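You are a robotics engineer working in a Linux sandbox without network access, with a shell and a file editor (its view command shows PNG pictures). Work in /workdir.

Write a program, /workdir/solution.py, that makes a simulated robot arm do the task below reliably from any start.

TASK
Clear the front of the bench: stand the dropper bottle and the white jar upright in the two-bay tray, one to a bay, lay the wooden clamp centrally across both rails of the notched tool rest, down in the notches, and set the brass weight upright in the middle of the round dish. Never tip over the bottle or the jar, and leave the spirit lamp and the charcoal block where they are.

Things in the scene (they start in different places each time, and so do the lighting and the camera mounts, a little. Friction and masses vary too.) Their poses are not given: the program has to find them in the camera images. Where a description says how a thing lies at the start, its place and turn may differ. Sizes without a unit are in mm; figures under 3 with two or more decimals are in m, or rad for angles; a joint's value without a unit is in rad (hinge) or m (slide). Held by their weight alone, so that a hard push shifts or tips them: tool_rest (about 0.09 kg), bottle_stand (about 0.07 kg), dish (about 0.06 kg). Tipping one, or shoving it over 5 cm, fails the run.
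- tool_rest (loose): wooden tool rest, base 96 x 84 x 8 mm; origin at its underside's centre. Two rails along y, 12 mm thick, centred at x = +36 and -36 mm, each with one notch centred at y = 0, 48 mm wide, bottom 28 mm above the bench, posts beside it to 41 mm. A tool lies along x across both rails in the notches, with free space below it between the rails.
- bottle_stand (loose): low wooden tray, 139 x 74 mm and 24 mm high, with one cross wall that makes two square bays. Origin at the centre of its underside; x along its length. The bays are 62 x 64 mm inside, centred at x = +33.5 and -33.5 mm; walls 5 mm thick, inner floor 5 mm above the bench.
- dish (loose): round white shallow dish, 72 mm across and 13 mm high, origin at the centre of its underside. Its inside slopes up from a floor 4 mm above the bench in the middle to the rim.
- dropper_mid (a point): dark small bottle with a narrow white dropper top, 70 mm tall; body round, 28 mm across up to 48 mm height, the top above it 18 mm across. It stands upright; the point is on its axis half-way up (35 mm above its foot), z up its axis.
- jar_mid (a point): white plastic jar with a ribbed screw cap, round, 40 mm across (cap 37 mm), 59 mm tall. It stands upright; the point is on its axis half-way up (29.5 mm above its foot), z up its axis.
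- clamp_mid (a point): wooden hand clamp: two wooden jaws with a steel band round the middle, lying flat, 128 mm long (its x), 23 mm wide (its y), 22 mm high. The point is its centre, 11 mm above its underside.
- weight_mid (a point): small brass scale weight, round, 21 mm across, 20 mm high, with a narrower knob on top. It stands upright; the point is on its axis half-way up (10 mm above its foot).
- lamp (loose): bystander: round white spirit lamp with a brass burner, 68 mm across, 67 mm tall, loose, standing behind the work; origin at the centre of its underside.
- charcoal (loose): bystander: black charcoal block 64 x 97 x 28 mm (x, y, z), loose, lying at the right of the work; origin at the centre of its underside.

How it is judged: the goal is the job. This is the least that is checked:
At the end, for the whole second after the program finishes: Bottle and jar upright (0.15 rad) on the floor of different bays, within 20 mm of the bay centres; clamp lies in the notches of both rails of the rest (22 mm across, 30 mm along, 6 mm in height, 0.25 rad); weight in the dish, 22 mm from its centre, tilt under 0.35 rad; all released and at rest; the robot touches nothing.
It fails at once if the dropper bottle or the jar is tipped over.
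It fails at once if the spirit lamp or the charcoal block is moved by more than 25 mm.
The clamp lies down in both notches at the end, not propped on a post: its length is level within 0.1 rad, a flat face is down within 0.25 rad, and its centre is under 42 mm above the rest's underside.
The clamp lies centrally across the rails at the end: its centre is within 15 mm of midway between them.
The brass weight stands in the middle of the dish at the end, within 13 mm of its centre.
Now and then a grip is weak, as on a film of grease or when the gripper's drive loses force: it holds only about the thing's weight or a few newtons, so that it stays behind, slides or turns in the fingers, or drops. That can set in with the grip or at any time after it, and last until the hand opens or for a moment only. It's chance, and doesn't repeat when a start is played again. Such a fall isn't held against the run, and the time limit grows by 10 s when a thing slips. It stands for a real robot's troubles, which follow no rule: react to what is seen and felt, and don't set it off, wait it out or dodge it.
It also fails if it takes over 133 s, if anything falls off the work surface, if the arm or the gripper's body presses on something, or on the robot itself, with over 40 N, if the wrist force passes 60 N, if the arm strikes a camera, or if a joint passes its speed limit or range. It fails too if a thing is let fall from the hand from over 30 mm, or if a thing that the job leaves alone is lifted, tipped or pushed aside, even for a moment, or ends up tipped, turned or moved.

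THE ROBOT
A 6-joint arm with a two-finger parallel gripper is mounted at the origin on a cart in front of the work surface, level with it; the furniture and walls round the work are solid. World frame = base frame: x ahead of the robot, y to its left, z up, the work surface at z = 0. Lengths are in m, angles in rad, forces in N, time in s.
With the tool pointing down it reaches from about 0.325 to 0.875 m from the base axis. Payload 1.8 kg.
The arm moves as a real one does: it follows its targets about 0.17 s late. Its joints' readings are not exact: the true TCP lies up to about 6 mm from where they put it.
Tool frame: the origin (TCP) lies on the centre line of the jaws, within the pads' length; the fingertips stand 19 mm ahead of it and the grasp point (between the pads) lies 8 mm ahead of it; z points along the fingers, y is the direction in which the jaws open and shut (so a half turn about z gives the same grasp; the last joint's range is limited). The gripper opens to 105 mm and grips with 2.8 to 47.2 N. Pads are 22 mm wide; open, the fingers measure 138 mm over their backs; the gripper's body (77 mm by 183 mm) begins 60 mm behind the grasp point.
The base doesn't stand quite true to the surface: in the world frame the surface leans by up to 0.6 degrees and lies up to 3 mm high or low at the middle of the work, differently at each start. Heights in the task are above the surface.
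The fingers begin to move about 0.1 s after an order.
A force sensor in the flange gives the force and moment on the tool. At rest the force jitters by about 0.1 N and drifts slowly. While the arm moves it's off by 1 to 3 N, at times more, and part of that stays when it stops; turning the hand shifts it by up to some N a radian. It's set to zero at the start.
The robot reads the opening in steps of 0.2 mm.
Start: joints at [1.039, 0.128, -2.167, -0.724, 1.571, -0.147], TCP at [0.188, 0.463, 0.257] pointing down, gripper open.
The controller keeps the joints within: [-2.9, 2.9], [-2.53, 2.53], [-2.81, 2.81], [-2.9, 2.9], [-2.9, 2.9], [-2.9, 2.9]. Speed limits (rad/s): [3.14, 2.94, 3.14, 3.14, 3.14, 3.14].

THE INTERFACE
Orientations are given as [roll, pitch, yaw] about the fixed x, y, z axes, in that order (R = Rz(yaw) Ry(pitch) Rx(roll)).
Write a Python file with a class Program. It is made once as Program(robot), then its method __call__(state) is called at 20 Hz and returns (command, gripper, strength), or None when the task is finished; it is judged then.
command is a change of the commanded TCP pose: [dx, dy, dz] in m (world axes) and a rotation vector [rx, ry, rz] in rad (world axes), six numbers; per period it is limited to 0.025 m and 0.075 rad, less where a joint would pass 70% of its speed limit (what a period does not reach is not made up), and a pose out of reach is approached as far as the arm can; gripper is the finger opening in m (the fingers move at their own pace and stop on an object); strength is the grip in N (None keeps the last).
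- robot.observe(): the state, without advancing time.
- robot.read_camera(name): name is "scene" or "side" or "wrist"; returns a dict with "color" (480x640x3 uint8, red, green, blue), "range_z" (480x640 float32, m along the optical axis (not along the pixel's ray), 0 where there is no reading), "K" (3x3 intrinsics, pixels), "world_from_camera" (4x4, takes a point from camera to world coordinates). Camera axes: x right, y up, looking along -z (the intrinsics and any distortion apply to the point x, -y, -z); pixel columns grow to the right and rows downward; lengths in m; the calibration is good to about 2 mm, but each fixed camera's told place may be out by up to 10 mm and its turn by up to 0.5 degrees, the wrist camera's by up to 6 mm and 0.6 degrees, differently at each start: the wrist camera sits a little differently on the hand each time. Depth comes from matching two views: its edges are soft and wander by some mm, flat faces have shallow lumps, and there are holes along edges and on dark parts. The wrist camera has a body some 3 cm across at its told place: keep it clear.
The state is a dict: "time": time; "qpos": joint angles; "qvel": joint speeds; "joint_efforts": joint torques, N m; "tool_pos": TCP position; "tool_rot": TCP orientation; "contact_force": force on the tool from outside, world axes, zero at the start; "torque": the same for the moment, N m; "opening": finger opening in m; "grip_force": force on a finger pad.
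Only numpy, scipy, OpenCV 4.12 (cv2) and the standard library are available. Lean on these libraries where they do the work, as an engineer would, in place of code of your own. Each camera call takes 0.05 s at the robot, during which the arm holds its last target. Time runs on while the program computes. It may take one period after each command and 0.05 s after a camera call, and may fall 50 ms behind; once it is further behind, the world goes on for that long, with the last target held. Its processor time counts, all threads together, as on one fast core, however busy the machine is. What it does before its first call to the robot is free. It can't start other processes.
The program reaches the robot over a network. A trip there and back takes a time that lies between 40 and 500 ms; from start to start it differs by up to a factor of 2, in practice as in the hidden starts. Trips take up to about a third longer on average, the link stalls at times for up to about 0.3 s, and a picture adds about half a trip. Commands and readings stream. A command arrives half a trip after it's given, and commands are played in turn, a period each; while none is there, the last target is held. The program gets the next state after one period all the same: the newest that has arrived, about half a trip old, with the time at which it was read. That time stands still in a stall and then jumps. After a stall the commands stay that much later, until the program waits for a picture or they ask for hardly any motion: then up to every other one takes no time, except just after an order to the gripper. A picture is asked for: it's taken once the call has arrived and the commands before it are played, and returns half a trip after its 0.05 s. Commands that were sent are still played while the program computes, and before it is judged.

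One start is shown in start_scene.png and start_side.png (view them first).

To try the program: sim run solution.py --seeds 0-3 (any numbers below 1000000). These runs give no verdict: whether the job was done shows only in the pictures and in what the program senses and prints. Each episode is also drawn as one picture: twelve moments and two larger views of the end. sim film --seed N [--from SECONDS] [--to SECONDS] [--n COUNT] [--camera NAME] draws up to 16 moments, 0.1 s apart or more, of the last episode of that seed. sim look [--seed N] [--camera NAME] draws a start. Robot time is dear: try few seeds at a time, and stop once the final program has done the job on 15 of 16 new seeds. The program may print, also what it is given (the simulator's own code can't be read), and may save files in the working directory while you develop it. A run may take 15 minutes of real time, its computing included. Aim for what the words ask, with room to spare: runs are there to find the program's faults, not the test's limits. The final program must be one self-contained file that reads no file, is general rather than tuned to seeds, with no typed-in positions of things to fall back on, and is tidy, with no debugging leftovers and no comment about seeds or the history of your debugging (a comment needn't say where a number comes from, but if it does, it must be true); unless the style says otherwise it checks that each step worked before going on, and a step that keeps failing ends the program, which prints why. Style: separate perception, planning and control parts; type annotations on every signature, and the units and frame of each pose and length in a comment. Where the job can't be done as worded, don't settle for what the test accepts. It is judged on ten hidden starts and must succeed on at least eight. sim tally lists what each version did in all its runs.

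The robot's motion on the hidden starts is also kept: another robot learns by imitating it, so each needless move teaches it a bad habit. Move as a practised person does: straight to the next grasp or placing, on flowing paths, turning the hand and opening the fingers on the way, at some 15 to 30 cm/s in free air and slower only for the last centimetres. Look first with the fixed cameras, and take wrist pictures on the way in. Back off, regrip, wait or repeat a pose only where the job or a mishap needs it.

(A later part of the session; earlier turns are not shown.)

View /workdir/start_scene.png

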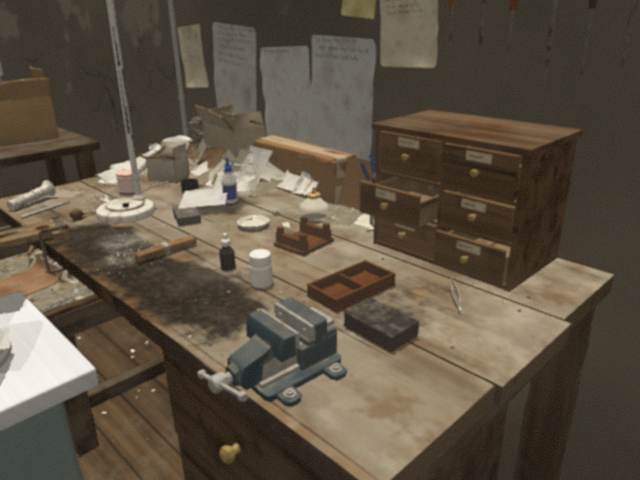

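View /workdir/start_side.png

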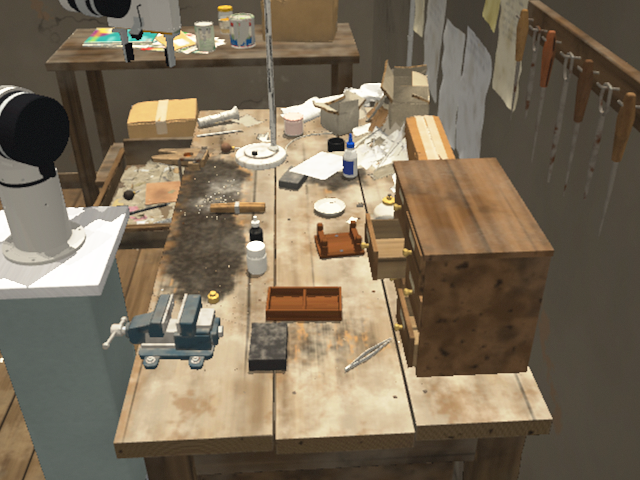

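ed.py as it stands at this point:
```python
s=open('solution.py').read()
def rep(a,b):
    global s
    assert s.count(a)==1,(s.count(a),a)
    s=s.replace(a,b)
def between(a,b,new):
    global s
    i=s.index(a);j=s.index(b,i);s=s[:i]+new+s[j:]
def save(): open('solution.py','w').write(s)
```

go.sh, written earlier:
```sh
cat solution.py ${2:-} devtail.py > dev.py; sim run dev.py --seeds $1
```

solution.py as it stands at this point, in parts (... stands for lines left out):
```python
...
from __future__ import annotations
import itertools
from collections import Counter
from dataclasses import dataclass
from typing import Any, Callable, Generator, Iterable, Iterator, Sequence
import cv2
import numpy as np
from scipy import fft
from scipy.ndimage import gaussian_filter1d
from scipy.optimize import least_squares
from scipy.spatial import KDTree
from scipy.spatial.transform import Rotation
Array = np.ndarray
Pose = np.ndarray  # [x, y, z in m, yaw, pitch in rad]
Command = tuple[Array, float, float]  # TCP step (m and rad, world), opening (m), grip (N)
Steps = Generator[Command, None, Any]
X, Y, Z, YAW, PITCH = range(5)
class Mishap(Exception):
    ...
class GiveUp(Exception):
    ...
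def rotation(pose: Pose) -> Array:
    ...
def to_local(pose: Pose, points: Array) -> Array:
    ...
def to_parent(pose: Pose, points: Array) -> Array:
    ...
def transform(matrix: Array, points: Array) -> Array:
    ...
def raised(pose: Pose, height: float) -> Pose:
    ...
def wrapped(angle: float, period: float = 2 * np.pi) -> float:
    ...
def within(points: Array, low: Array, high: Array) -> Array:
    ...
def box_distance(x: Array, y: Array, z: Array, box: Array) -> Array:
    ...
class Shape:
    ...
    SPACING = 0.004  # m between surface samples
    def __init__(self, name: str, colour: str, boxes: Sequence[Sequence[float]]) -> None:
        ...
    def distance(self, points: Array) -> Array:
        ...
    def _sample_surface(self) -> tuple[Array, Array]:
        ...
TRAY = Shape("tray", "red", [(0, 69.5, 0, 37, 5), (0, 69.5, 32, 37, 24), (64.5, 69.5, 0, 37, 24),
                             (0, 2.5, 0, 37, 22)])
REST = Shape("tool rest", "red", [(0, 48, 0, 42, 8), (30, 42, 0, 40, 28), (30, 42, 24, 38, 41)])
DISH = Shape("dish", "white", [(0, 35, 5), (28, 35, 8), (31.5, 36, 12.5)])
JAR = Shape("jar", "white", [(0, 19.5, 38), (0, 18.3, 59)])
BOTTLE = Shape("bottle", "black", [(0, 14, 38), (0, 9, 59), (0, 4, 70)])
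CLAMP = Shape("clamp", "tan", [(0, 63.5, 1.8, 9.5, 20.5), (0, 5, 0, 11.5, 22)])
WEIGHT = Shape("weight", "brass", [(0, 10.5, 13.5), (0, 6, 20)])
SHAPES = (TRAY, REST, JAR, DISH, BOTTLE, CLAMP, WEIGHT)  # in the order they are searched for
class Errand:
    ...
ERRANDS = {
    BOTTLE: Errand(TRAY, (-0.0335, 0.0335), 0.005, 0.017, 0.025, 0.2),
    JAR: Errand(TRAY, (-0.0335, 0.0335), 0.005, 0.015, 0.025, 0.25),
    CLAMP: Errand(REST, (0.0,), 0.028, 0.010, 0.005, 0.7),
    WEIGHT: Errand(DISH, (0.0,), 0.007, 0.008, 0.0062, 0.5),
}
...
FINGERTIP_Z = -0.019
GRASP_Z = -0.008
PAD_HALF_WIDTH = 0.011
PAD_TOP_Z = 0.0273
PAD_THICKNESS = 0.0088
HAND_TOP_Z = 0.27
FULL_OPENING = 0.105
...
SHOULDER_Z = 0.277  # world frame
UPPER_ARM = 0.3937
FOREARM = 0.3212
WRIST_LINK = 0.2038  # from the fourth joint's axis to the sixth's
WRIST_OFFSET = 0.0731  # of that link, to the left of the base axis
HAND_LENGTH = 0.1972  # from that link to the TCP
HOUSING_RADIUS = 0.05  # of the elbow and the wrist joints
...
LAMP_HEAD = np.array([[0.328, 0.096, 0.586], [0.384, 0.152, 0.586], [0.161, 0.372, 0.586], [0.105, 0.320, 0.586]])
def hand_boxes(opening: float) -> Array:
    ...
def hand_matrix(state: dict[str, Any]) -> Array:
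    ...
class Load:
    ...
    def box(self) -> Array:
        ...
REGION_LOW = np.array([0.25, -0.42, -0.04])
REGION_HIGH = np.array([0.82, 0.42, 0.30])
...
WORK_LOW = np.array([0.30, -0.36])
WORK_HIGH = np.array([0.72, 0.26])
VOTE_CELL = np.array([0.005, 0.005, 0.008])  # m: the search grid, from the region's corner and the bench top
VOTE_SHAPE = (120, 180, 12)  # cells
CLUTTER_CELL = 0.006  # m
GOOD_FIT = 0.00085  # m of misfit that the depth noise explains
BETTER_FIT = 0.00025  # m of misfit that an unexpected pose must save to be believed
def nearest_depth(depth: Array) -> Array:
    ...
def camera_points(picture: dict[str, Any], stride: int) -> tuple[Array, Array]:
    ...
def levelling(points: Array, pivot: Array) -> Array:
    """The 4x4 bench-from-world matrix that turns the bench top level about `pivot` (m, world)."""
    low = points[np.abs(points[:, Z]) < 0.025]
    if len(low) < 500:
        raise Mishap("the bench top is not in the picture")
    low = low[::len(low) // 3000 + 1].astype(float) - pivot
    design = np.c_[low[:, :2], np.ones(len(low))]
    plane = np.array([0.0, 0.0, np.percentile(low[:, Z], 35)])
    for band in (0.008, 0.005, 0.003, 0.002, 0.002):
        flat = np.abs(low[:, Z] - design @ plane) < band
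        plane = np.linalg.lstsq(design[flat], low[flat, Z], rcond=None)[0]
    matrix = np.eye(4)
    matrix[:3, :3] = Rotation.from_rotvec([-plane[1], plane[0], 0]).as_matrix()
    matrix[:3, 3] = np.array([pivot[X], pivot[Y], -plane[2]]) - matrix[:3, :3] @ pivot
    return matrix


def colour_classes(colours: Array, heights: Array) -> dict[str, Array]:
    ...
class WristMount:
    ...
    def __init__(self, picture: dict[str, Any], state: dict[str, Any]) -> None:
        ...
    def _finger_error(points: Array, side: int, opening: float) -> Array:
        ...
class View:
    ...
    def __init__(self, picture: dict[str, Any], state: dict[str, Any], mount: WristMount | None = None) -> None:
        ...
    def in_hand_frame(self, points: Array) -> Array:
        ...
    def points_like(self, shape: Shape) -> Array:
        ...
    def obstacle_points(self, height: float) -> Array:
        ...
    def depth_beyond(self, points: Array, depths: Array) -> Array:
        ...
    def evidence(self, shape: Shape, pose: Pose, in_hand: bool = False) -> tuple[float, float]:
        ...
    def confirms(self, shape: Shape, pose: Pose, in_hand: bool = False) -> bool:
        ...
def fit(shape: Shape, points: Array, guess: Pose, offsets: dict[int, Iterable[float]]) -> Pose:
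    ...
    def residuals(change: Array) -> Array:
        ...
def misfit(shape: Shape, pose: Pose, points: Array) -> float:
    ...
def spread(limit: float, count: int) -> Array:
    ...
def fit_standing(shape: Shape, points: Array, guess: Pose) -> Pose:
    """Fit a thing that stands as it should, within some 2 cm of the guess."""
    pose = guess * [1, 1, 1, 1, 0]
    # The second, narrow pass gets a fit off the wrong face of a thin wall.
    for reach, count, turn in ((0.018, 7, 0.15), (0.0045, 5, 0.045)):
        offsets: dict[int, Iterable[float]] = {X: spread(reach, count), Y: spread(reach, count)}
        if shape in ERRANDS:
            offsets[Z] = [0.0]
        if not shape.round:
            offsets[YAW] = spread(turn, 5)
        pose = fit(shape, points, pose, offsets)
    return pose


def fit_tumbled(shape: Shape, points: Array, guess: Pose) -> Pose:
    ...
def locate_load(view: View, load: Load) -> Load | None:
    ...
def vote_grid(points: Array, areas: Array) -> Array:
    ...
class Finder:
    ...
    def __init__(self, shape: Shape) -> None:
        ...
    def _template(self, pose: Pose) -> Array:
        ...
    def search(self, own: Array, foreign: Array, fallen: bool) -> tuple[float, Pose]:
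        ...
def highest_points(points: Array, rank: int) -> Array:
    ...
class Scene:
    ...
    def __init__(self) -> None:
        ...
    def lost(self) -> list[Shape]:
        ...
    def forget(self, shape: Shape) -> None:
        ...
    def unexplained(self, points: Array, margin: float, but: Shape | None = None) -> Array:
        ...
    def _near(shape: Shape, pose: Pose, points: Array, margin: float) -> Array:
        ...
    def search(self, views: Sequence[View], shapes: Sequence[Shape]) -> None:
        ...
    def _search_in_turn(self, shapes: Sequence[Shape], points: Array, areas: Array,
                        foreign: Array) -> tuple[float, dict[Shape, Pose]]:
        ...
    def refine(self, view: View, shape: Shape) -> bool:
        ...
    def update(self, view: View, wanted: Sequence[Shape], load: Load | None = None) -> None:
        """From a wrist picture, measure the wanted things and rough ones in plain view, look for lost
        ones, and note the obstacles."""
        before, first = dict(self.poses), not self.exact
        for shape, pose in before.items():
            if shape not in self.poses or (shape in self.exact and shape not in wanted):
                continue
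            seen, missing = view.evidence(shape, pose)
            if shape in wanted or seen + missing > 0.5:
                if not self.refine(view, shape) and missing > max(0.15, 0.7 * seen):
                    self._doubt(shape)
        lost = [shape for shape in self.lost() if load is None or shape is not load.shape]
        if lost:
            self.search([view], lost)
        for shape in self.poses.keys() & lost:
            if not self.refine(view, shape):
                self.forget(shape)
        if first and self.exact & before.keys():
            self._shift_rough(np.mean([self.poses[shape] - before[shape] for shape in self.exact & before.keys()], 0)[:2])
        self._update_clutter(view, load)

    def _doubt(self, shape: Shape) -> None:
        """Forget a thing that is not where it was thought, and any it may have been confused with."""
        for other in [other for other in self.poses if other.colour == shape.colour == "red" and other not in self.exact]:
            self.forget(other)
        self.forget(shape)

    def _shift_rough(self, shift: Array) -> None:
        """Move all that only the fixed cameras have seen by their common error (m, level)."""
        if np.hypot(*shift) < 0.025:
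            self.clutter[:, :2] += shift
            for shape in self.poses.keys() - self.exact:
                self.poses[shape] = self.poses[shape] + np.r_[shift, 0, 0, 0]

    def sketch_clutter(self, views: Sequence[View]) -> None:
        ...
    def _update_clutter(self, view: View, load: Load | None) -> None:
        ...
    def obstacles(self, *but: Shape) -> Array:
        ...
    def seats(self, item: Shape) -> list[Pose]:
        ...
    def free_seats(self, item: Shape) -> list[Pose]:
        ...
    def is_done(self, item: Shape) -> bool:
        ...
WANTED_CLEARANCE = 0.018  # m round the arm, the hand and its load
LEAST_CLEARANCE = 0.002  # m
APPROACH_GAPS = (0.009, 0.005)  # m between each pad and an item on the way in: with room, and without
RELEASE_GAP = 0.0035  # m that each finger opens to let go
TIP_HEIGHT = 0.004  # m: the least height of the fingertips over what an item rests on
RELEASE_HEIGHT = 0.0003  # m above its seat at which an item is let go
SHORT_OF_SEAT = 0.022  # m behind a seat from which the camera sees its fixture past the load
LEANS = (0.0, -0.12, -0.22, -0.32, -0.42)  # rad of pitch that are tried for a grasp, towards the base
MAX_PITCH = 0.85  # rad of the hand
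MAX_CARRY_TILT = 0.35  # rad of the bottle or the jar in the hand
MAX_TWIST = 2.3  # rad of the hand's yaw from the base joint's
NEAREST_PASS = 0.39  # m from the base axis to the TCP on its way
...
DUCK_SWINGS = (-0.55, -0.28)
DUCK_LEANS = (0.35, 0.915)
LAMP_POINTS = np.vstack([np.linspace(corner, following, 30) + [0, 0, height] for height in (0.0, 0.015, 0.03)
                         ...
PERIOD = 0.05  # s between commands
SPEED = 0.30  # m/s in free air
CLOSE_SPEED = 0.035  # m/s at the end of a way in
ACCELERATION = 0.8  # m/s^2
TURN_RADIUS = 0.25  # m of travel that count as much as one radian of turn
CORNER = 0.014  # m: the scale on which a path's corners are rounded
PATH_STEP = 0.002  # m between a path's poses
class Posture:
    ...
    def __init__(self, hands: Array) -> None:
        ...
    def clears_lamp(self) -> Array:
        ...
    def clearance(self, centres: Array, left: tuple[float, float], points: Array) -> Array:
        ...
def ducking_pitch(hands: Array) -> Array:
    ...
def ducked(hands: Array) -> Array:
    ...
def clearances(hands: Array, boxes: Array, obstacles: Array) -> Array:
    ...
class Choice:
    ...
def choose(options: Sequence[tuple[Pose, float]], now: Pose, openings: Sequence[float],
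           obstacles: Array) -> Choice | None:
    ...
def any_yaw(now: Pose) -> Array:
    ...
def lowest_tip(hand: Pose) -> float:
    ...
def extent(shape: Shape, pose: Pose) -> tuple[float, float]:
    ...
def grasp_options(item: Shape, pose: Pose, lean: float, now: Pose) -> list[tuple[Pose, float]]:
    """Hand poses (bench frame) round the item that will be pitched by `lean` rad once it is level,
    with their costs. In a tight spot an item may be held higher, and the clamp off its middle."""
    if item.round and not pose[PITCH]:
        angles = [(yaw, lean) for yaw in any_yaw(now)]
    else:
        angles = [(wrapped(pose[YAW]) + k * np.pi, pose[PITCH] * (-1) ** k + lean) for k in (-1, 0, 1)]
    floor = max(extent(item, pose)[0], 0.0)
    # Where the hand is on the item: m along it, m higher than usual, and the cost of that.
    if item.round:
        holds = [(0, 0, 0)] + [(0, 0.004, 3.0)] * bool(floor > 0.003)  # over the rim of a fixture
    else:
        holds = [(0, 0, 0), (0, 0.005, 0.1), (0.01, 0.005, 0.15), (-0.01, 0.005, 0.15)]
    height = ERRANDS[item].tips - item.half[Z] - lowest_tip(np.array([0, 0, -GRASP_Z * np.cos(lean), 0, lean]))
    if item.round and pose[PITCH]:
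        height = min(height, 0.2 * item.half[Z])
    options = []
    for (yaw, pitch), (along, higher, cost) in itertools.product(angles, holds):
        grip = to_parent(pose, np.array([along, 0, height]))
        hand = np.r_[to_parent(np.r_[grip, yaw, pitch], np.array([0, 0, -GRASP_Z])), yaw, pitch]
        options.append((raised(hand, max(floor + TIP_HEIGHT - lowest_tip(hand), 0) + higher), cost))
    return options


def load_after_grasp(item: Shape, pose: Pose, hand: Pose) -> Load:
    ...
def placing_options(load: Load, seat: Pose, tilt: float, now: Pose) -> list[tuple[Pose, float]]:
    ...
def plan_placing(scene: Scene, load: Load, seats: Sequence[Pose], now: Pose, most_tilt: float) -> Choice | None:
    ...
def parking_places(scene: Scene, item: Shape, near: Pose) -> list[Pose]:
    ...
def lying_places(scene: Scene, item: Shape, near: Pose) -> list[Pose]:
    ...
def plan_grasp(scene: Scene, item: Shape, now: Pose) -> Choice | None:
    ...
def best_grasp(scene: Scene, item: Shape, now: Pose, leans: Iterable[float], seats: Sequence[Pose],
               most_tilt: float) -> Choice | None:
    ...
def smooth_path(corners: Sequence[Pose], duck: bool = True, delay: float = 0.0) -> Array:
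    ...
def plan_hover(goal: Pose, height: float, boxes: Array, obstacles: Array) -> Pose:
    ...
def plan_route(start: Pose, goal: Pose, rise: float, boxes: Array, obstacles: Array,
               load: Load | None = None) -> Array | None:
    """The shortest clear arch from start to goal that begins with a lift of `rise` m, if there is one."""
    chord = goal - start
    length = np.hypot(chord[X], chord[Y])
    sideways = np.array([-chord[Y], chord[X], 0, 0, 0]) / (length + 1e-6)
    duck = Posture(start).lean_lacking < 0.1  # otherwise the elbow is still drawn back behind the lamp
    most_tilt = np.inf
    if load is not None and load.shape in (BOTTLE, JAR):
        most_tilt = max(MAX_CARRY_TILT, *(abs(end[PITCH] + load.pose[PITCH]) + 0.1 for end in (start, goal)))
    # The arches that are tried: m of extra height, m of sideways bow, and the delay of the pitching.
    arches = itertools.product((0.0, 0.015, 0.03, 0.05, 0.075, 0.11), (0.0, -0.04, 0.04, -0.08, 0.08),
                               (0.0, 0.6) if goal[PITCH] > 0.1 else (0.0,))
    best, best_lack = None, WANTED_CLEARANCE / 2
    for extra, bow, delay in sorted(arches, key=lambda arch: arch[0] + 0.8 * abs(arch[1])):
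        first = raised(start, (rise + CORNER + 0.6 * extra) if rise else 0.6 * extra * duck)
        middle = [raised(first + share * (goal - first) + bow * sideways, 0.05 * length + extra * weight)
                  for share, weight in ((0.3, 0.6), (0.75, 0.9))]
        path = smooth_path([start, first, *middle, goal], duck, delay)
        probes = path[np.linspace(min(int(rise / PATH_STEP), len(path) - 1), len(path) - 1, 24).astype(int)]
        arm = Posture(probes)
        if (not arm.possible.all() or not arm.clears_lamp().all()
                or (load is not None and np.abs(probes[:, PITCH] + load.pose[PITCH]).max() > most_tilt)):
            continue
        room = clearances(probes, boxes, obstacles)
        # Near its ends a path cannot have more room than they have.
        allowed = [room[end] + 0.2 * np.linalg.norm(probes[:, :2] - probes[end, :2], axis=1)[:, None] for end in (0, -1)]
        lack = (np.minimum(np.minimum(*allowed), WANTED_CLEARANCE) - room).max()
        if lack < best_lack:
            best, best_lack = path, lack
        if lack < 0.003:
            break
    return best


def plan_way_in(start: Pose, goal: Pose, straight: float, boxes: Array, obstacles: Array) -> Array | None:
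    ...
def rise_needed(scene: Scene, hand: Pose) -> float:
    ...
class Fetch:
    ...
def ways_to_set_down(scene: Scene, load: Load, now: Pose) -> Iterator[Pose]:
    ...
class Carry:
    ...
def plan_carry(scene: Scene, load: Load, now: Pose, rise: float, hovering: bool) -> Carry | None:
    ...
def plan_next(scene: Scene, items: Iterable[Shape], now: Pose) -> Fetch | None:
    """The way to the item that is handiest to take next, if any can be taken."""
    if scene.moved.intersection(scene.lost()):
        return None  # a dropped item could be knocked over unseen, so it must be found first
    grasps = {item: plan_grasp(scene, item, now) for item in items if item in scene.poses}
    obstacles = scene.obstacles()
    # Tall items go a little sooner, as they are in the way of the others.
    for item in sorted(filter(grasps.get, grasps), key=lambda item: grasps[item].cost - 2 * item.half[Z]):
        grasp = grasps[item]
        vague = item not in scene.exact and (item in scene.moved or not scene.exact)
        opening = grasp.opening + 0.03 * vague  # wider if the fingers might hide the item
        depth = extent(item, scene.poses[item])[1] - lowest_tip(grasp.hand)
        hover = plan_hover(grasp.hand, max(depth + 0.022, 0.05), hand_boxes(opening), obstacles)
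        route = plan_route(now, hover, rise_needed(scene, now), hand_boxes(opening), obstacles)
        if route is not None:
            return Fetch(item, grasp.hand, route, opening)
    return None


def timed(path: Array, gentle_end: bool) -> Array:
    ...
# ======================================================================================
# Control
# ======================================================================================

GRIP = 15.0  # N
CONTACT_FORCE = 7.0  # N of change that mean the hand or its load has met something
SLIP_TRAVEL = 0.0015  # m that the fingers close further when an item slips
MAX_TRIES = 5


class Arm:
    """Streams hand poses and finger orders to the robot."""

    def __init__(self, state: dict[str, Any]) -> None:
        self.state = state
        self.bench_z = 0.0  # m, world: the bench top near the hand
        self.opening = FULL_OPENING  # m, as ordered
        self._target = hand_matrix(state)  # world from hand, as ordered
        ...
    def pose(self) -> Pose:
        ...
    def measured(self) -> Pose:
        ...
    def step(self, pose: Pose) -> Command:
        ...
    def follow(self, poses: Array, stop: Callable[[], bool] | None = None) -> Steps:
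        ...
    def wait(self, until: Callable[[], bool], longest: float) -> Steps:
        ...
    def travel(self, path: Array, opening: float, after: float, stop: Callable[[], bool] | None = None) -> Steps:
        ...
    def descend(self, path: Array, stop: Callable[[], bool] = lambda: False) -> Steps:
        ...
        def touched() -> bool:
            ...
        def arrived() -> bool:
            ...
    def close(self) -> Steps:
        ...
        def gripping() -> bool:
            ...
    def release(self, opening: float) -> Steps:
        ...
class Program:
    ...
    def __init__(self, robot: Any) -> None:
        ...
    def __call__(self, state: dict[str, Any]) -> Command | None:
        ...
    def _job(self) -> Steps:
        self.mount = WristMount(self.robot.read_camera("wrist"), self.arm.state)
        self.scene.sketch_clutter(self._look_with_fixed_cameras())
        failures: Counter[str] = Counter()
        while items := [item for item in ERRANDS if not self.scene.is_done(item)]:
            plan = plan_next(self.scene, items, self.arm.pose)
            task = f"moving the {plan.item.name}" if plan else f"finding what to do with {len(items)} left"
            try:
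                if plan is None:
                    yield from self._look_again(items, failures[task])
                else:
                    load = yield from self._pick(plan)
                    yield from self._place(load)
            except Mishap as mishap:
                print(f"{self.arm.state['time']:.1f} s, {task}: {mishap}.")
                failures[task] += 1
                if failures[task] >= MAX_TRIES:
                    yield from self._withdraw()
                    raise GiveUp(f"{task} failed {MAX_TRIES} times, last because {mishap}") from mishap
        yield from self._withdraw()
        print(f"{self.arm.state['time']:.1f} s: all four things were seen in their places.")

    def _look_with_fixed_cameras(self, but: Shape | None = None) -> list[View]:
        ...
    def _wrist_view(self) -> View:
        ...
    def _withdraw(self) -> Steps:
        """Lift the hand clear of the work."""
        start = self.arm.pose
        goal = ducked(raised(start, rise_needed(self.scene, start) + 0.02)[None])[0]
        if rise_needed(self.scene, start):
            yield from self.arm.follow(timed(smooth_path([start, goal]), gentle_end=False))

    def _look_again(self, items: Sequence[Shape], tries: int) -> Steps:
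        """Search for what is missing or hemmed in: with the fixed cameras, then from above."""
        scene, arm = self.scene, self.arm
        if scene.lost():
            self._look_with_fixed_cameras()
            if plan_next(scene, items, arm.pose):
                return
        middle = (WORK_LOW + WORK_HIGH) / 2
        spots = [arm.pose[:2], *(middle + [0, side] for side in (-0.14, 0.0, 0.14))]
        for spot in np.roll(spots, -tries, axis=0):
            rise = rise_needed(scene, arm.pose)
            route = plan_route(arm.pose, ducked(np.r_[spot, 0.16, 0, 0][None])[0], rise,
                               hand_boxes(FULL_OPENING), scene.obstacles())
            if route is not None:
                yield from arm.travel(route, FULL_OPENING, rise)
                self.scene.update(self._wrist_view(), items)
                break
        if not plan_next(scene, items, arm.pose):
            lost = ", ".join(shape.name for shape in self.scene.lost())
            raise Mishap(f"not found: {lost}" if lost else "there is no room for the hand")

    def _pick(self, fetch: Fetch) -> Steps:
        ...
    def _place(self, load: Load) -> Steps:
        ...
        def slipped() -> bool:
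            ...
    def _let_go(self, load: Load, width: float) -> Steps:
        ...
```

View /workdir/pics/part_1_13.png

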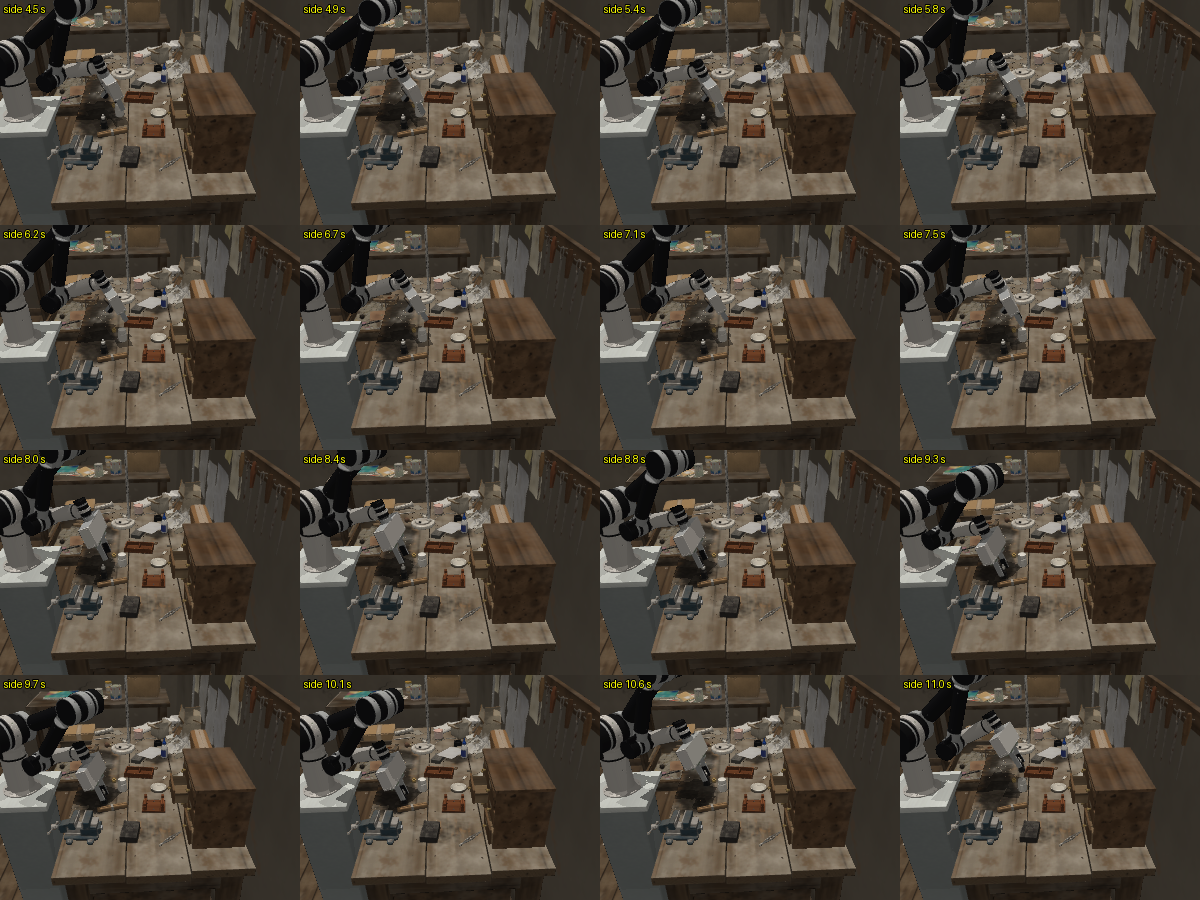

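```bash
cd /workdir; export OMP_NUM_THREADS=1 OPENBLAS_NUM_THREADS=1; sed -n 1,22p runs/r16095882.txt | cut -c1-150; cat > b8.py <<'E'
import pickle,numpy as np,sys,solution as S
from solution import *
np.set_printoptions(precision=3,suppress=True,linewidth=200)
N={s.name:s for s in SHAPES}
L=pickle.load(open('runs/r16095882.pkl','rb'));m=WristMount(L['pics'][0][1],L['pics'][0][2]);sc=Scene()
vs=[View(L['pics'][k][1],L['pics'][k][2]) for k in (1,2)];sc.search(vs,SHAPES);sc.sketch_clutter(vs)
V=lambda k:View(L['pics'][k][1],L['pics'][k][2],m)
sc.update(V(3),[JAR]);sc.moved.add(JAR);sc.forget(JAR);v=V(4);sc.update(v,[TRAY]);print(sc.lost(),sc.poses.get(JAR))
if sc.lost(): sc.search([View(L['pics'][k][1],L['pics'][k][2]) for k in (5,6)],sc.lost());print(sc.poses.get(JAR))
now=np.r_[v.hand[:3,3],L['pics'][4][2]['tool_rot'][[2,1]]];print(now)
for it in ERRANDS: print(it.name,plan_grasp(sc,it,now))
print(plan_next(sc,[JAR],now))
E
python3 b8.py | cut -c1-200 | head -30
```

```text
   cpu 0.221
4.67 pic 3 [ 0.4208 -0.1923  0.1027 -0.123  -0.22  ] bench -0.0007 open 0.0870 grip 0.0 [ 0.7  1.6 -0.4]
   refine jar True [ 0.4287 -0.1929  0.0297  0.      0.    ] d= [ 6.2 -0.4  0.2] ev 0.72 0.02
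   refine weight True [ 0.3949 -0.1435  0.0099  0.      0.    ] d= [-2.6 -1.  -0.1] ev 0.75 0.00
   cpu 0.049
FAKE SLIP 6.17
7.39 pic 4 [ 0.505  -0.0778  0.1141 -0.123  -0.3633] bench -0.0012 open 0.0004 grip 0.0 [1.4 2.1 1.2]
   refine tool rest True [ 0.5862 -0.186   0.0205  3.0244  0.    ] d= [ 1.9 -2.7  0. ] ev 0.78 0.02
   refine tray False [0.6293 0.1218 0.012  3.0107 0.    ] d= [0. 0. 0.] ev 0.00 0.00
   refine dish True [ 0.6344 -0.0393  0.0063  0.      0.    ] d= [ 0.1 -6.   0. ] ev 0.94 0.00
   refine jar True [ 0.4289 -0.1927  0.0298  0.      0.    ] d= [ 1.4 -0.2  0.3] ev 0.76 0.04
   cpu 0.106
8.57 pic 5 [ 0.4376 -0.008   0.1131 -0.123  -0.351 ] bench -0.0014 open 0.0460 grip 0.0 [ 0.3  1.5 -0.1]
   refine bottle True [ 0.4402 -0.0105  0.0345  0.      0.    ] d= [ 0.8 -2.3 -0.5] ev 0.64 0.00
   refine clamp True [0.4838 0.0615 0.0107 2.9259 0.    ] d= [ 4.4 -5.3 -0.3] ev 0.70 0.00
   cpu 0.044
FAKE SLIP 10.17
11.42 pic 6 [ 0.5446  0.0587  0.1123 -0.123  -0.4598] bench -0.0020 open 0.0004 grip 0.0 [ 1.5  2.9 -0.7]
   refine tray True [0.6345 0.1128 0.012  3.0063 0.    ] d= [ 5.2 -8.9  0. ] ev 0.83 0.00
   cpu 0.140
13.43 pic 9 [ 0.4358 -0.0073  0.1124 -0.123  -0.3481] bench -0.0015 open 0.0760 grip 0.0 [ 0.9  1.8 -0. ]
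   refine bottle True [ 0.4406 -0.0094  0.0342  0.      0.    ] d= [ 3.1 -1.9 -0.8] ev 0.64 0.00
[] [ 0.429 -0.193  0.03   0.     0.   ]
[ 0.483 -0.112  0.112 -0.12  -0.342]
bottle Choice(hand=array([ 0.438, -0.008,  0.046, -0.12 , -0.22 ]), opening=np.float64(0.046), cost=0.1349218490849546)
jar Choice(hand=array([ 0.427, -0.192,  0.046, -0.12 , -0.22 ]), opening=np.float64(0.056999999999999995), cost=0.11993308750109462)
clamp Choice(hand=array([ 0.478,  0.067,  0.026, -0.262, -0.22 ]), opening=np.float64(0.040999999999999995), cost=0.20805059037828028)
weight Choice(hand=array([ 0.393, -0.143,  0.027, -0.382, -0.22 ]), opening=np.float64(0.039), cost=0.12290135069953452)
Fetch(item=<solution.Shape object at 0x7feb10f996e0>, grasp=array([ 0.427, -0.192,  0.046, -0.12 , -0.22 ]), route=array([[ 0.483, -0.112,  0.112, -0.12 , -0.342],
       [ 0.481, -0.113,  0.112, -0.12 , -0.341],
       [ 0.48 , -0.115,  0.112, -0.12 , -0.339],
       [ 0.479, -0.117,  0.112, -0.12 , -0.338],
       [ 0.478, -0.118,  0.113, -0.12 , -0.337],
       [ 0.477, -0.12 ,  0.113, -0.12 , -0.335],
       [ 0.476, -0.122,  0.113, -0.12 , -0.333],
       [ 0.474, -0.123,  0.113, -0.12 , -0.331],
       [ 0.473, -0.125,  0.113, -0.12 , -0.329],
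       [ 0.472, -0.127,  0.113, -0.12 , -0.327],
       [ 0.471, -0.129,  0.113, -0.12 , -0.325],
       [ 0.47 , -0.13 ,  0.113, -0.12 , -0.323],
       [ 0.469, -0.132,  0.113, -0.12 , -0.32 ],
       [ 0.467, -0.134,  0.113, -0.12 , -0.317],
       [ 0.466, -0.135,  0.113, -0.12 , -0.315],
       [ 0.465, -0.137,  0.113, -0.12 , -0.312],
       [ 0.464, -0.139,  0.113, -0.12 , -0.308],
       [ 0.463, -0.14 ,  0.113, -0.12 , -0.305],
       [ 0.462, -0.142,  0.113, -0.12 , -0.302],
       [ 0.46 , -0.144,  0.113, -0.12 , -0.299],
       [ 0.459, -0.146,  0.113, -0.12 , -0.295],
       [ 0.458, -0.147,  0.112, -0.12 , -0.292],
       [ 0.457, -0.149,  0.112, -0.12 , -0.288],
       [ 0.456, -0.151,  0.112, -0.12 , -0.285],
```

```bash
cd /workdir; export OMP_NUM_THREADS=1 OPENBLAS_NUM_THREADS=1; cat > p24.py <<'E'
from ed import *
rep("[(0, 0.004, 3.0)] * bool(floor > 0.003)","[(0, 0.003, 3.0), (0, 0.006, 6.0)] * bool(floor > 0.003)")
save()
E
python3 p24.py; bash go.sh 13 sd.py; f=$(ls -t runs/*.txt | head -1); grep -B2 -E "(refine|load) weight" $f | cut -c1-170 | tail -40
```

```text
seed 13: ran (47.95 s, 1.66 s of it while the program computed)
  peaks (forces smoothed over 0.04 s; joint_speed as a share of its limit): {'wrist_N': 19.12, 'joint_speed': 0.54}
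  printed:
    14.9 s, moving the weight: it is not yet properly in the dish.
    36.6 s, moving the weight: it is not yet properly in the dish.
    46.5 s: all four things were seen in their places.
    /workdir/runs/r17257628.pkl
    bottle [1.  0.2 0. ]; jar [0.7 0.9 1.5]; clamp [-4.   0.6 -1.6]; weight [0.7 0.4 0.3]; 
seed 13 drawn, picture: /workdir/pics/film_89_13.png
1 run
   refine weight True [0.4285 0.0294 0.0102 0.     0.    ] d= [ 1.  -3.1  0.2] ev 0.69 0.00
--
   cpu 0.082
9.88 pic 6 [ 0.4267  0.0291  0.0748  0.1388 -0.2264] bench -0.0004 open 0.0390 grip 0.0 [ 1.2  2.7 -0. ]
   refine weight True [0.4279 0.0287 0.0101 0.     0.    ] d= [-0.5 -0.7 -0.2] ev 0.81 0.00
12.75 pic 7 [ 0.6152 -0.0529  0.079   0.1388 -0.3372] bench -0.0035 open 0.0183 grip 13.8 [ 0.6  2.9 -1.5]
   load weight [-0.0028  0.     -0.0184  0.      0.2227] (array([-0.0038,  0.    , -0.0178,  0.    ,  0.2227]), '0.81 0.00')
--
FAKE SLIP 13.10
14.27 pic 8 [ 0.6356 -0.0501  0.0411  0.1388 -0.2227] bench -0.0040 open 0.0113 grip 16.3 [-3.4  1.8 19.6]
   load weight [-0.0038  0.     -0.0178  0.      0.2227] (array([-0.0026,  0.    , -0.0243,  0.    ,  0.2227]), '0.31 0.00')
--
14.93 pic 9 [ 0.6354 -0.0504  0.0412  0.104  -0.2227] bench -0.0040 open 0.0275 grip 0.0 [ 1.2  2.3 -0. ]
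   refine dish True [ 0.637  -0.0523  0.0063  0.      0.    ] d= [-0.2 -0.   0. ] ev 0.49 0.00
   refine weight True [ 0.6371 -0.0517  0.0158  2.8363  1.8049] d= [-1.2 -1.6 -1.2] ev 0.88 0.00
--
   cpu 0.204
30.72 pic 16 [ 0.6309 -0.0498  0.0867 -0.3052 -0.6049] bench -0.0040 open 0.0390 grip 0.0 [ 1.3  2.9 -1.5]
   refine weight True [ 0.6369 -0.0526  0.0157  2.9601  1.8266] d= [-0.2 -0.9 -0.1] ev 0.80 0.00
--
   cpu 0.071
34.77 pic 17 [ 0.465  -0.15    0.0632  1.3893  0.2535] bench -0.0021 open 0.0161 grip 12.7 [ 0.3  0.8 -0.6]
   load weight [-0.0083  0.     -0.0221  0.     -1.1972] (array([-0.0091,  0.    , -0.0213,  0.    , -1.1972]), '0.70 0.00')
--
36.61 pic 18 [ 0.4632 -0.1132  0.0253  1.6511  0.84  ] bench -0.0023 open 0.0277 grip 0.0 [ 0.2  2.5 -1.3]
   refine dish False [ 0.637  -0.0523  0.0063  0.      0.    ] d= [0. 0. 0.] ev 0.00 0.00
   refine weight True [ 0.4666 -0.1314  0.0066  0.2257  2.3244] d= [  1.6   3.6 -11. ] ev 0.79 0.04
   cpu 0.225
40.71 pic 19 [ 0.51   -0.19    0.1605  0.     -0.047 ] bench -0.0028 open 0.1049 grip 0.0 [2.9 2.5 0.2]
   refine weight True [ 0.4673 -0.1326  0.0101  0.2257  0.    ] d= [ 0.7 -1.2  3.5] ev 0.75 0.00
   cpu 0.056
41.88 pic 20 [ 0.4655 -0.1326  0.076   0.     -0.22  ] bench -0.0016 open 0.0390 grip 0.0 [ 1.5  3.7 -0.6]
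   refine weight True [ 0.4659 -0.1322  0.0103  0.2257  0.    ] d= [-1.4  0.4  0.2] ev 0.81 0.00
   cpu 0.041
44.58 pic 21 [ 0.6137 -0.0523  0.0779  0.     -0.3269] bench -0.0036 open 0.0183 grip 15.0 [ 1.4  2.3 -0.9]
   load weight [-0.0029  0.     -0.0184  0.      0.223 ] (array([-0.0041,  0.    , -0.0179,  0.    ,  0.223 ]), '0.81 0.00')
--
45.99 pic 22 [ 0.6376 -0.0523  0.0361  0.     -0.223 ] bench -0.0041 open 0.0277 grip 0.0 [2.3 2.6 0.1]
   refine dish True [ 0.6372 -0.0526  0.0063  0.      0.    ] d= [-0.5 -0.3  0. ] ev 0.51 0.00
   refine weight True [ 0.6379 -0.0521  0.0173  0.      0.    ] d= [ 0.2  0.1 -0. ] ev 0.88 0.00
```

View /workdir/pics/film_89_13.png

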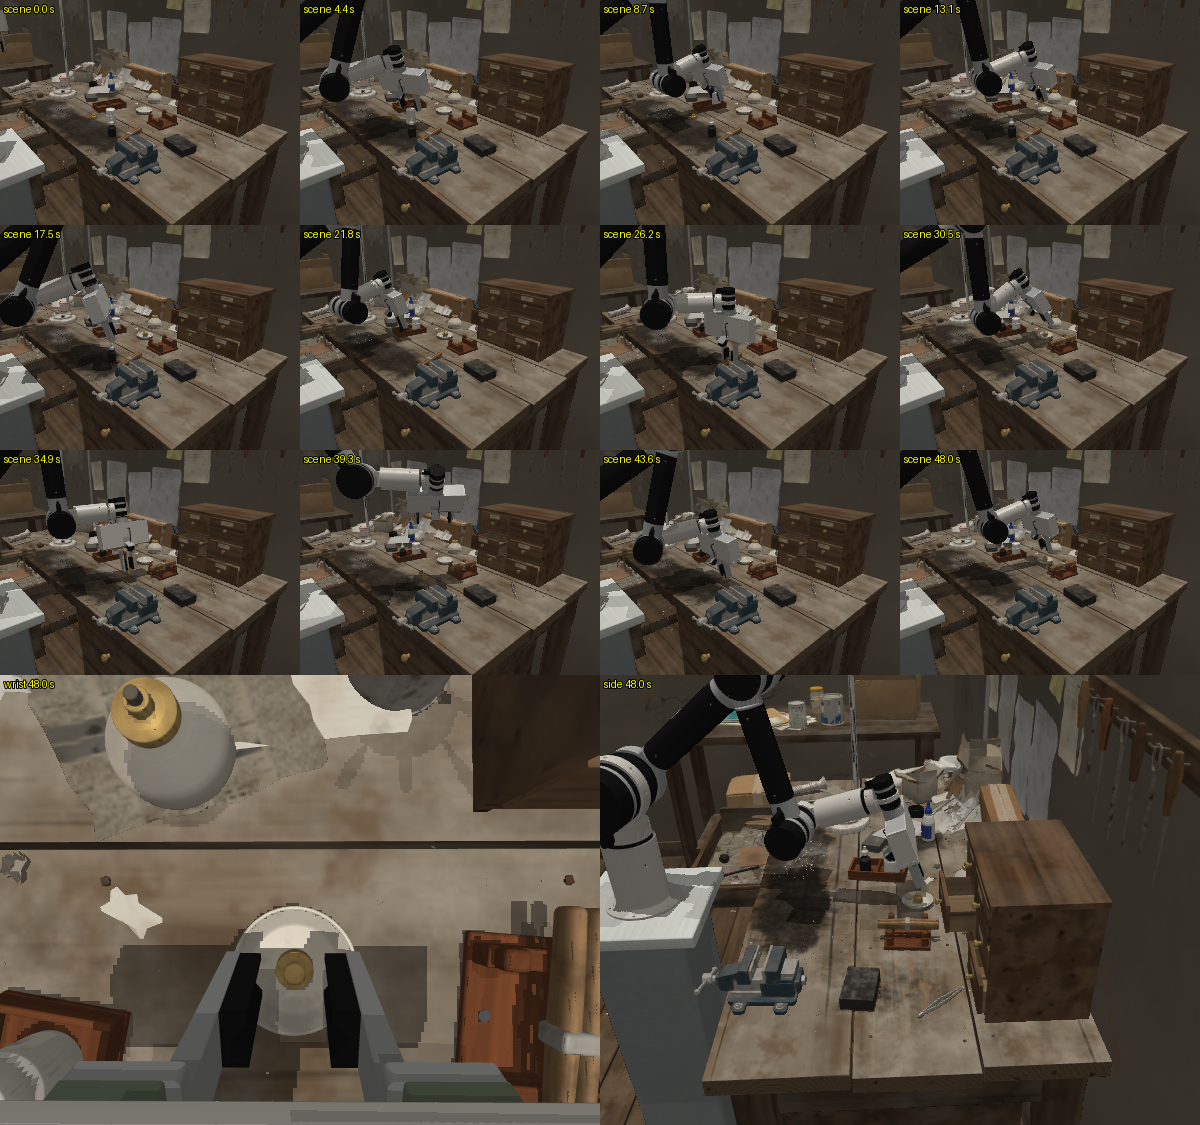

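```bash
cd /workdir; export OMP_NUM_THREADS=1 OPENBLAS_NUM_THREADS=1; cat > p25.py <<'E'
from ed import *
rep("            offsets[Z] = [0.0]\n","            offsets[Z] = [0.0, -0.4 * reach]  # it may have dropped a little when let go\n")
rep('raise Mishap("the bench top is not in the picture")','raise GiveUp("the bench top is not in the picture")')
between('''    def _doubt(''','''    def _shift_rough''','''    def _doubt(self, shape: Shape) -> None:
        """Forget a thing that is not where it was thought; from afar, tray and rest can pass for each other."""
        for twin in {TRAY, REST} - self.exact if shape in (TRAY, REST) else ():
            self.forget(twin)
        self.forget(shape)

''')
rep('''            self._shift_rough(np.mean([self.poses[shape] - before[shape] for shape in self.exact & before.keys()], 0)[:2])
''','''            errors = [self.poses[shape][:2] - before[shape][:2] for shape in self.exact & before.keys()]
            self._shift_rough(np.mean(errors, axis=0))
''')
rep('''    if scene.moved.intersection(scene.lost()):
        return None  # a dropped item could be knocked over unseen, so it must be found first
''','''    if any(shape in scene.moved or shape not in ERRANDS for shape in scene.lost()):
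        return None  # a dropped item or a missing fixture could be hit unseen, so it must be found first
''')
rep('''        allowed = [room[end] + 0.2 * np.linalg.norm(probes[:, :2] - probes[end, :2], axis=1)[:, None] for end in (0, -1)]
''','''        allowed = [room[end] + 0.2 * np.hypot(*(probes - probes[end]).T[:2])[:, None] for end in (0, -1)]
''')
between('''        start = self.arm.pose
        goal = ducked(raised(start, rise_needed''','''    def _look_again''','''        start = self.arm.pose
        if rise := rise_needed(self.scene, start):
            goal = ducked(raised(start, rise + 0.02)[None])[0]
            yield from self.arm.follow(timed(smooth_path([start, goal]), gentle_end=False))

''')
rep("                self.scene.update(self._wrist_view(), items)","                scene.update(self._wrist_view(), items)")
rep("for shape in self.scene.lost())\n            raise","for shape in scene.lost())\n            raise")
rep('''f"finding what to do with {len(items)} left"''','''"looking for a way to move " + names(items)''')
rep('''            lost = ", ".join(shape.name for shape in scene.lost())
            raise Mishap(f"not found: {lost}" if lost else "there is no room for the hand")''','''            raise Mishap(f"cannot find {names(scene.lost())}" if scene.lost() else "there is no room for the hand")''')
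rep('''class Arm:
''','''def names(shapes: Iterable[Shape]) -> str:
    """The things' names, for a message."""
    return " and ".join(f"the {shape.name}" for shape in shapes)


class Arm:
''')
rep("MAX_TRIES = 5\n","MAX_TRIES = 5  # failures of one task that end the program\n")
save()
E
python3 p25.py; awk 'length>120{print FILENAME": "FNR}' solution.py; python3 -m pyflakes solution.py 2>&1 | head; python3 - <<'E'
import ast,re
src=open('/workdir/solution.py').read();t=ast.parse(src)
for n in ast.walk(t):
    if isinstance(n,ast.FunctionDef):
        if n.returns is None or any(a.annotation is None and a.arg!='self' for a in n.args.args+([n.args.vararg] if n.args.vararg else [])): print('ann',n.name)
        if not ast.get_docstring(n): print('nodoc',n.name,n.lineno)
names={n.id for n in ast.walk(t) if isinstance(n,ast.Name) and isinstance(n.ctx,ast.Store)}|{n.name for n in ast.walk(t) if isinstance(n,(ast.FunctionDef,ast.ClassDef))}|{a.name for n in ast.walk(t) if isinstance(n,(ast.Import,ast.ImportFrom)) for a in n.names}
print([n for n in names if len(re.findall(r'\b'+n+r'\b',src))<2])
E
wc -l solution.py; sed -n '/^def grasp_options/,/^def smooth_path/p' solution.py
```

```text
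nodoc _sample_surface 117
nodoc residuals 397
nodoc __init__ 472
nodoc __init__ 523
nodoc __init__ 724
nodoc __init__ 1129
nodoc __init__ 1216
nodoc __call__ 1223
nodoc _job 1231
nodoc touched 1183
nodoc arrived 1186
nodoc gripping 1201
nodoc slipped 1328
['Program', 'numpy', '__call__', 'annotations']
1360 solution.py
def grasp_options(item: Shape, pose: Pose, lean: float, now: Pose) -> list[tuple[Pose, float]]:
    """Hand poses (bench frame) round the item that will be pitched by `lean` rad once it is level,
    with their costs. In a tight spot an item may be held higher, and the clamp off its middle."""
    if item.round and not pose[PITCH]:
        angles = [(yaw, lean) for yaw in any_yaw(now)]
    else:
        angles = [(wrapped(pose[YAW]) + k * np.pi, pose[PITCH] * (-1) ** k + lean) for k in (-1, 0, 1)]
    floor = max(extent(item, pose)[0], 0.0)
    # Where the hand is on the item: m along it, m higher than usual, and the cost of that.
    if item.round:
        holds = [(0, 0, 0)] + [(0, 0.003, 3.0), (0, 0.006, 6.0)] * bool(floor > 0.003)  # over the rim of a fixture
    else:
        holds = [(0, 0, 0), (0, 0.005, 0.1), (0.01, 0.005, 0.15), (-0.01, 0.005, 0.15)]
    height = ERRANDS[item].tips - item.half[Z] - lowest_tip(np.array([0, 0, -GRASP_Z * np.cos(lean), 0, lean]))
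    if item.round and pose[PITCH]:
        height = min(height, 0.2 * item.half[Z])
    options = []
    for (yaw, pitch), (along, higher, cost) in itertools.product(angles, holds):
        grip = to_parent(pose, np.array([along, 0, height]))
        hand = np.r_[to_parent(np.r_[grip, yaw, pitch], np.array([0, 0, -GRASP_Z])), yaw, pitch]
        options.append((raised(hand, max(floor + TIP_HEIGHT - lowest_tip(hand), 0) + higher), cost))
    return options


def load_after_grasp(item: Shape, pose: Pose, hand: Pose) -> Load:
    """Where an item at `pose` ends up in the hand at `hand` (both bench frame) as the jaws shut."""
    x, _, z = to_local(hand, pose[None, :3])[0]
    pitch = pose[PITCH] * np.sign(np.cos(pose[YAW] - hand[YAW])) - hand[PITCH]
    return Load(item, np.array([x, 0.0, z, 0.0, pitch]))


def placing_options(load: Load, seat: Pose, tilt: float, now: Pose) -> list[tuple[Pose, float]]:
    """Hand poses (bench frame) that put the load on the seat `tilt` rad short of level, with their costs.

    A round item rights itself when let go; the clamp turns level in the fingers as it is set down.
    """
    item, pitch = load.shape, seat[PITCH] + tilt - load.pose[PITCH]
    centre = seat[:3] + [0, 0, RELEASE_HEIGHT + abs(tilt) * item.half[X] * item.round]
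    if seat[PITCH]:
        yaws, least_tip = [seat[YAW]], TIP_HEIGHT
    else:
        yaws = any_yaw(now) if item.round else wrapped(seat[YAW]) + np.arange(-1, 2) * np.pi
        least_tip = seat[Z] - item.half[Z] + ERRANDS[item].tips - 0.002
    hands = [np.r_[to_parent(np.r_[centre, yaw, pitch], -load.pose[:3]), yaw, pitch] for yaw in yaws]
    return [(raised(hand, max(least_tip - lowest_tip(hand), 0)), abs(tilt)) for hand in hands]


def plan_placing(scene: Scene, load: Load, seats: Sequence[Pose], now: Pose, most_tilt: float) -> Choice | None:
    """The best hand pose for letting go of the load, tilted as little as may be (`most_tilt` rad at
    most), on the first of the seats (bench frame) that has room."""
    opening = 2 * (load.shape.half[Y] + RELEASE_GAP)
    obstacles = scene.obstacles(load.shape, ERRANDS[load.shape].fixture)  # the grasp leaves room for the fixture
    tilts = sorted(spread(most_tilt, 1 + 2 * int(np.ceil(most_tilt / 0.08))), key=abs)
    choices = (choose(placing_options(load, seat, tilt, now), now, [opening], obstacles)
               for tilt in tilts for seat in seats)
    return next(filter(None, choices), None)


def parking_places(scene: Scene, item: Shape, near: Pose) -> list[Pose]:
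    """A few free spots (bench frame) from left to right, for standing an item up to grip it anew."""
    axes = [np.arange(low + 0.12, high - 0.1, 0.015) for low, high in zip(WORK_LOW, WORK_HIGH)]
    spots = np.stack(np.meshgrid(*axes), -1).reshape(-1, 2)
    ends = item.half[X] * np.array([[-1, 0], [0, 0], [1, 0]])
    room = KDTree(scene.obstacles(item)[:, :2]).query(spots[:, None] + ends)[0].min(1)
    merit = np.minimum(room, 0.07) - 0.05 * np.linalg.norm(spots - near[:2], axis=1)
    best = [band[np.argmax(merit[band])] for band in np.array_split(np.arange(len(spots)), 4)[::-1]]
    return [np.r_[spots[index], item.half[Z], 0, 0] for index in best if room[index] > item.half[Y] + 0.015]


def lying_places(scene: Scene, item: Shape, near: Pose) -> list[Pose]:
    """Where to lay a fallen round item (bench frame) so that it can be righted: clear of the lamp,
    with its top away from the base."""
    places = [place for place in parking_places(scene, item, near) if Posture(place).lean_lacking < -0.1]
    return [np.r_[place[:2], item.half[X], 0, np.pi / 2] for place in places if item.round]


def plan_grasp(scene: Scene, item: Shape, now: Pose) -> Choice | None:
    """The best grasp from which an item can be put in its place. One that has tumbled may instead be
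    stood up elsewhere or, failing that, be moved as it lies."""
    pose, seats = scene.poses[item], scene.free_seats(item)
    if abs(pose[PITCH]) < 0.05:
        return best_grasp(scene, item, now, LEANS, seats, 0.0)
    leans, tilt = sorted(spread(1.3, 27), key=abs), ERRANDS[item].tilt
    return (best_grasp(scene, item, now, leans, seats, tilt)
            or best_grasp(scene, item, now, leans, parking_places(scene, item, pose), tilt)
            or best_grasp(scene, item, now, np.arange(8) * -0.11 - np.pi / 2, lying_places(scene, item, pose), 0.0))


def best_grasp(scene: Scene, item: Shape, now: Pose, leans: Iterable[float], seats: Sequence[Pose],
               most_tilt: float) -> Choice | None:
    """The best grasp, trying leans (rad) in turn, that lets the item be set on one of the seats (bench frame)."""
    pose, obstacles = scene.poses[item], scene.obstacles(item)
    openings = [2 * (item.half[Y] + gap) for gap in APPROACH_GAPS]
    best, best_total = None, np.inf
    for lean in leans:
        grasp = choose(grasp_options(item, pose, lean, now), now, openings, obstacles)
        placing = grasp and plan_placing(scene, load_after_grasp(item, pose, grasp.hand), seats, grasp.hand, most_tilt)
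        if placing and grasp.cost + placing.cost >= best_total:
            break
        if placing:
            best, best_total = grasp, grasp.cost + placing.cost
    return best


def smooth_path(corners: Sequence[Pose], duck: bool = True, delay: float = 0.0) -> Array:
```

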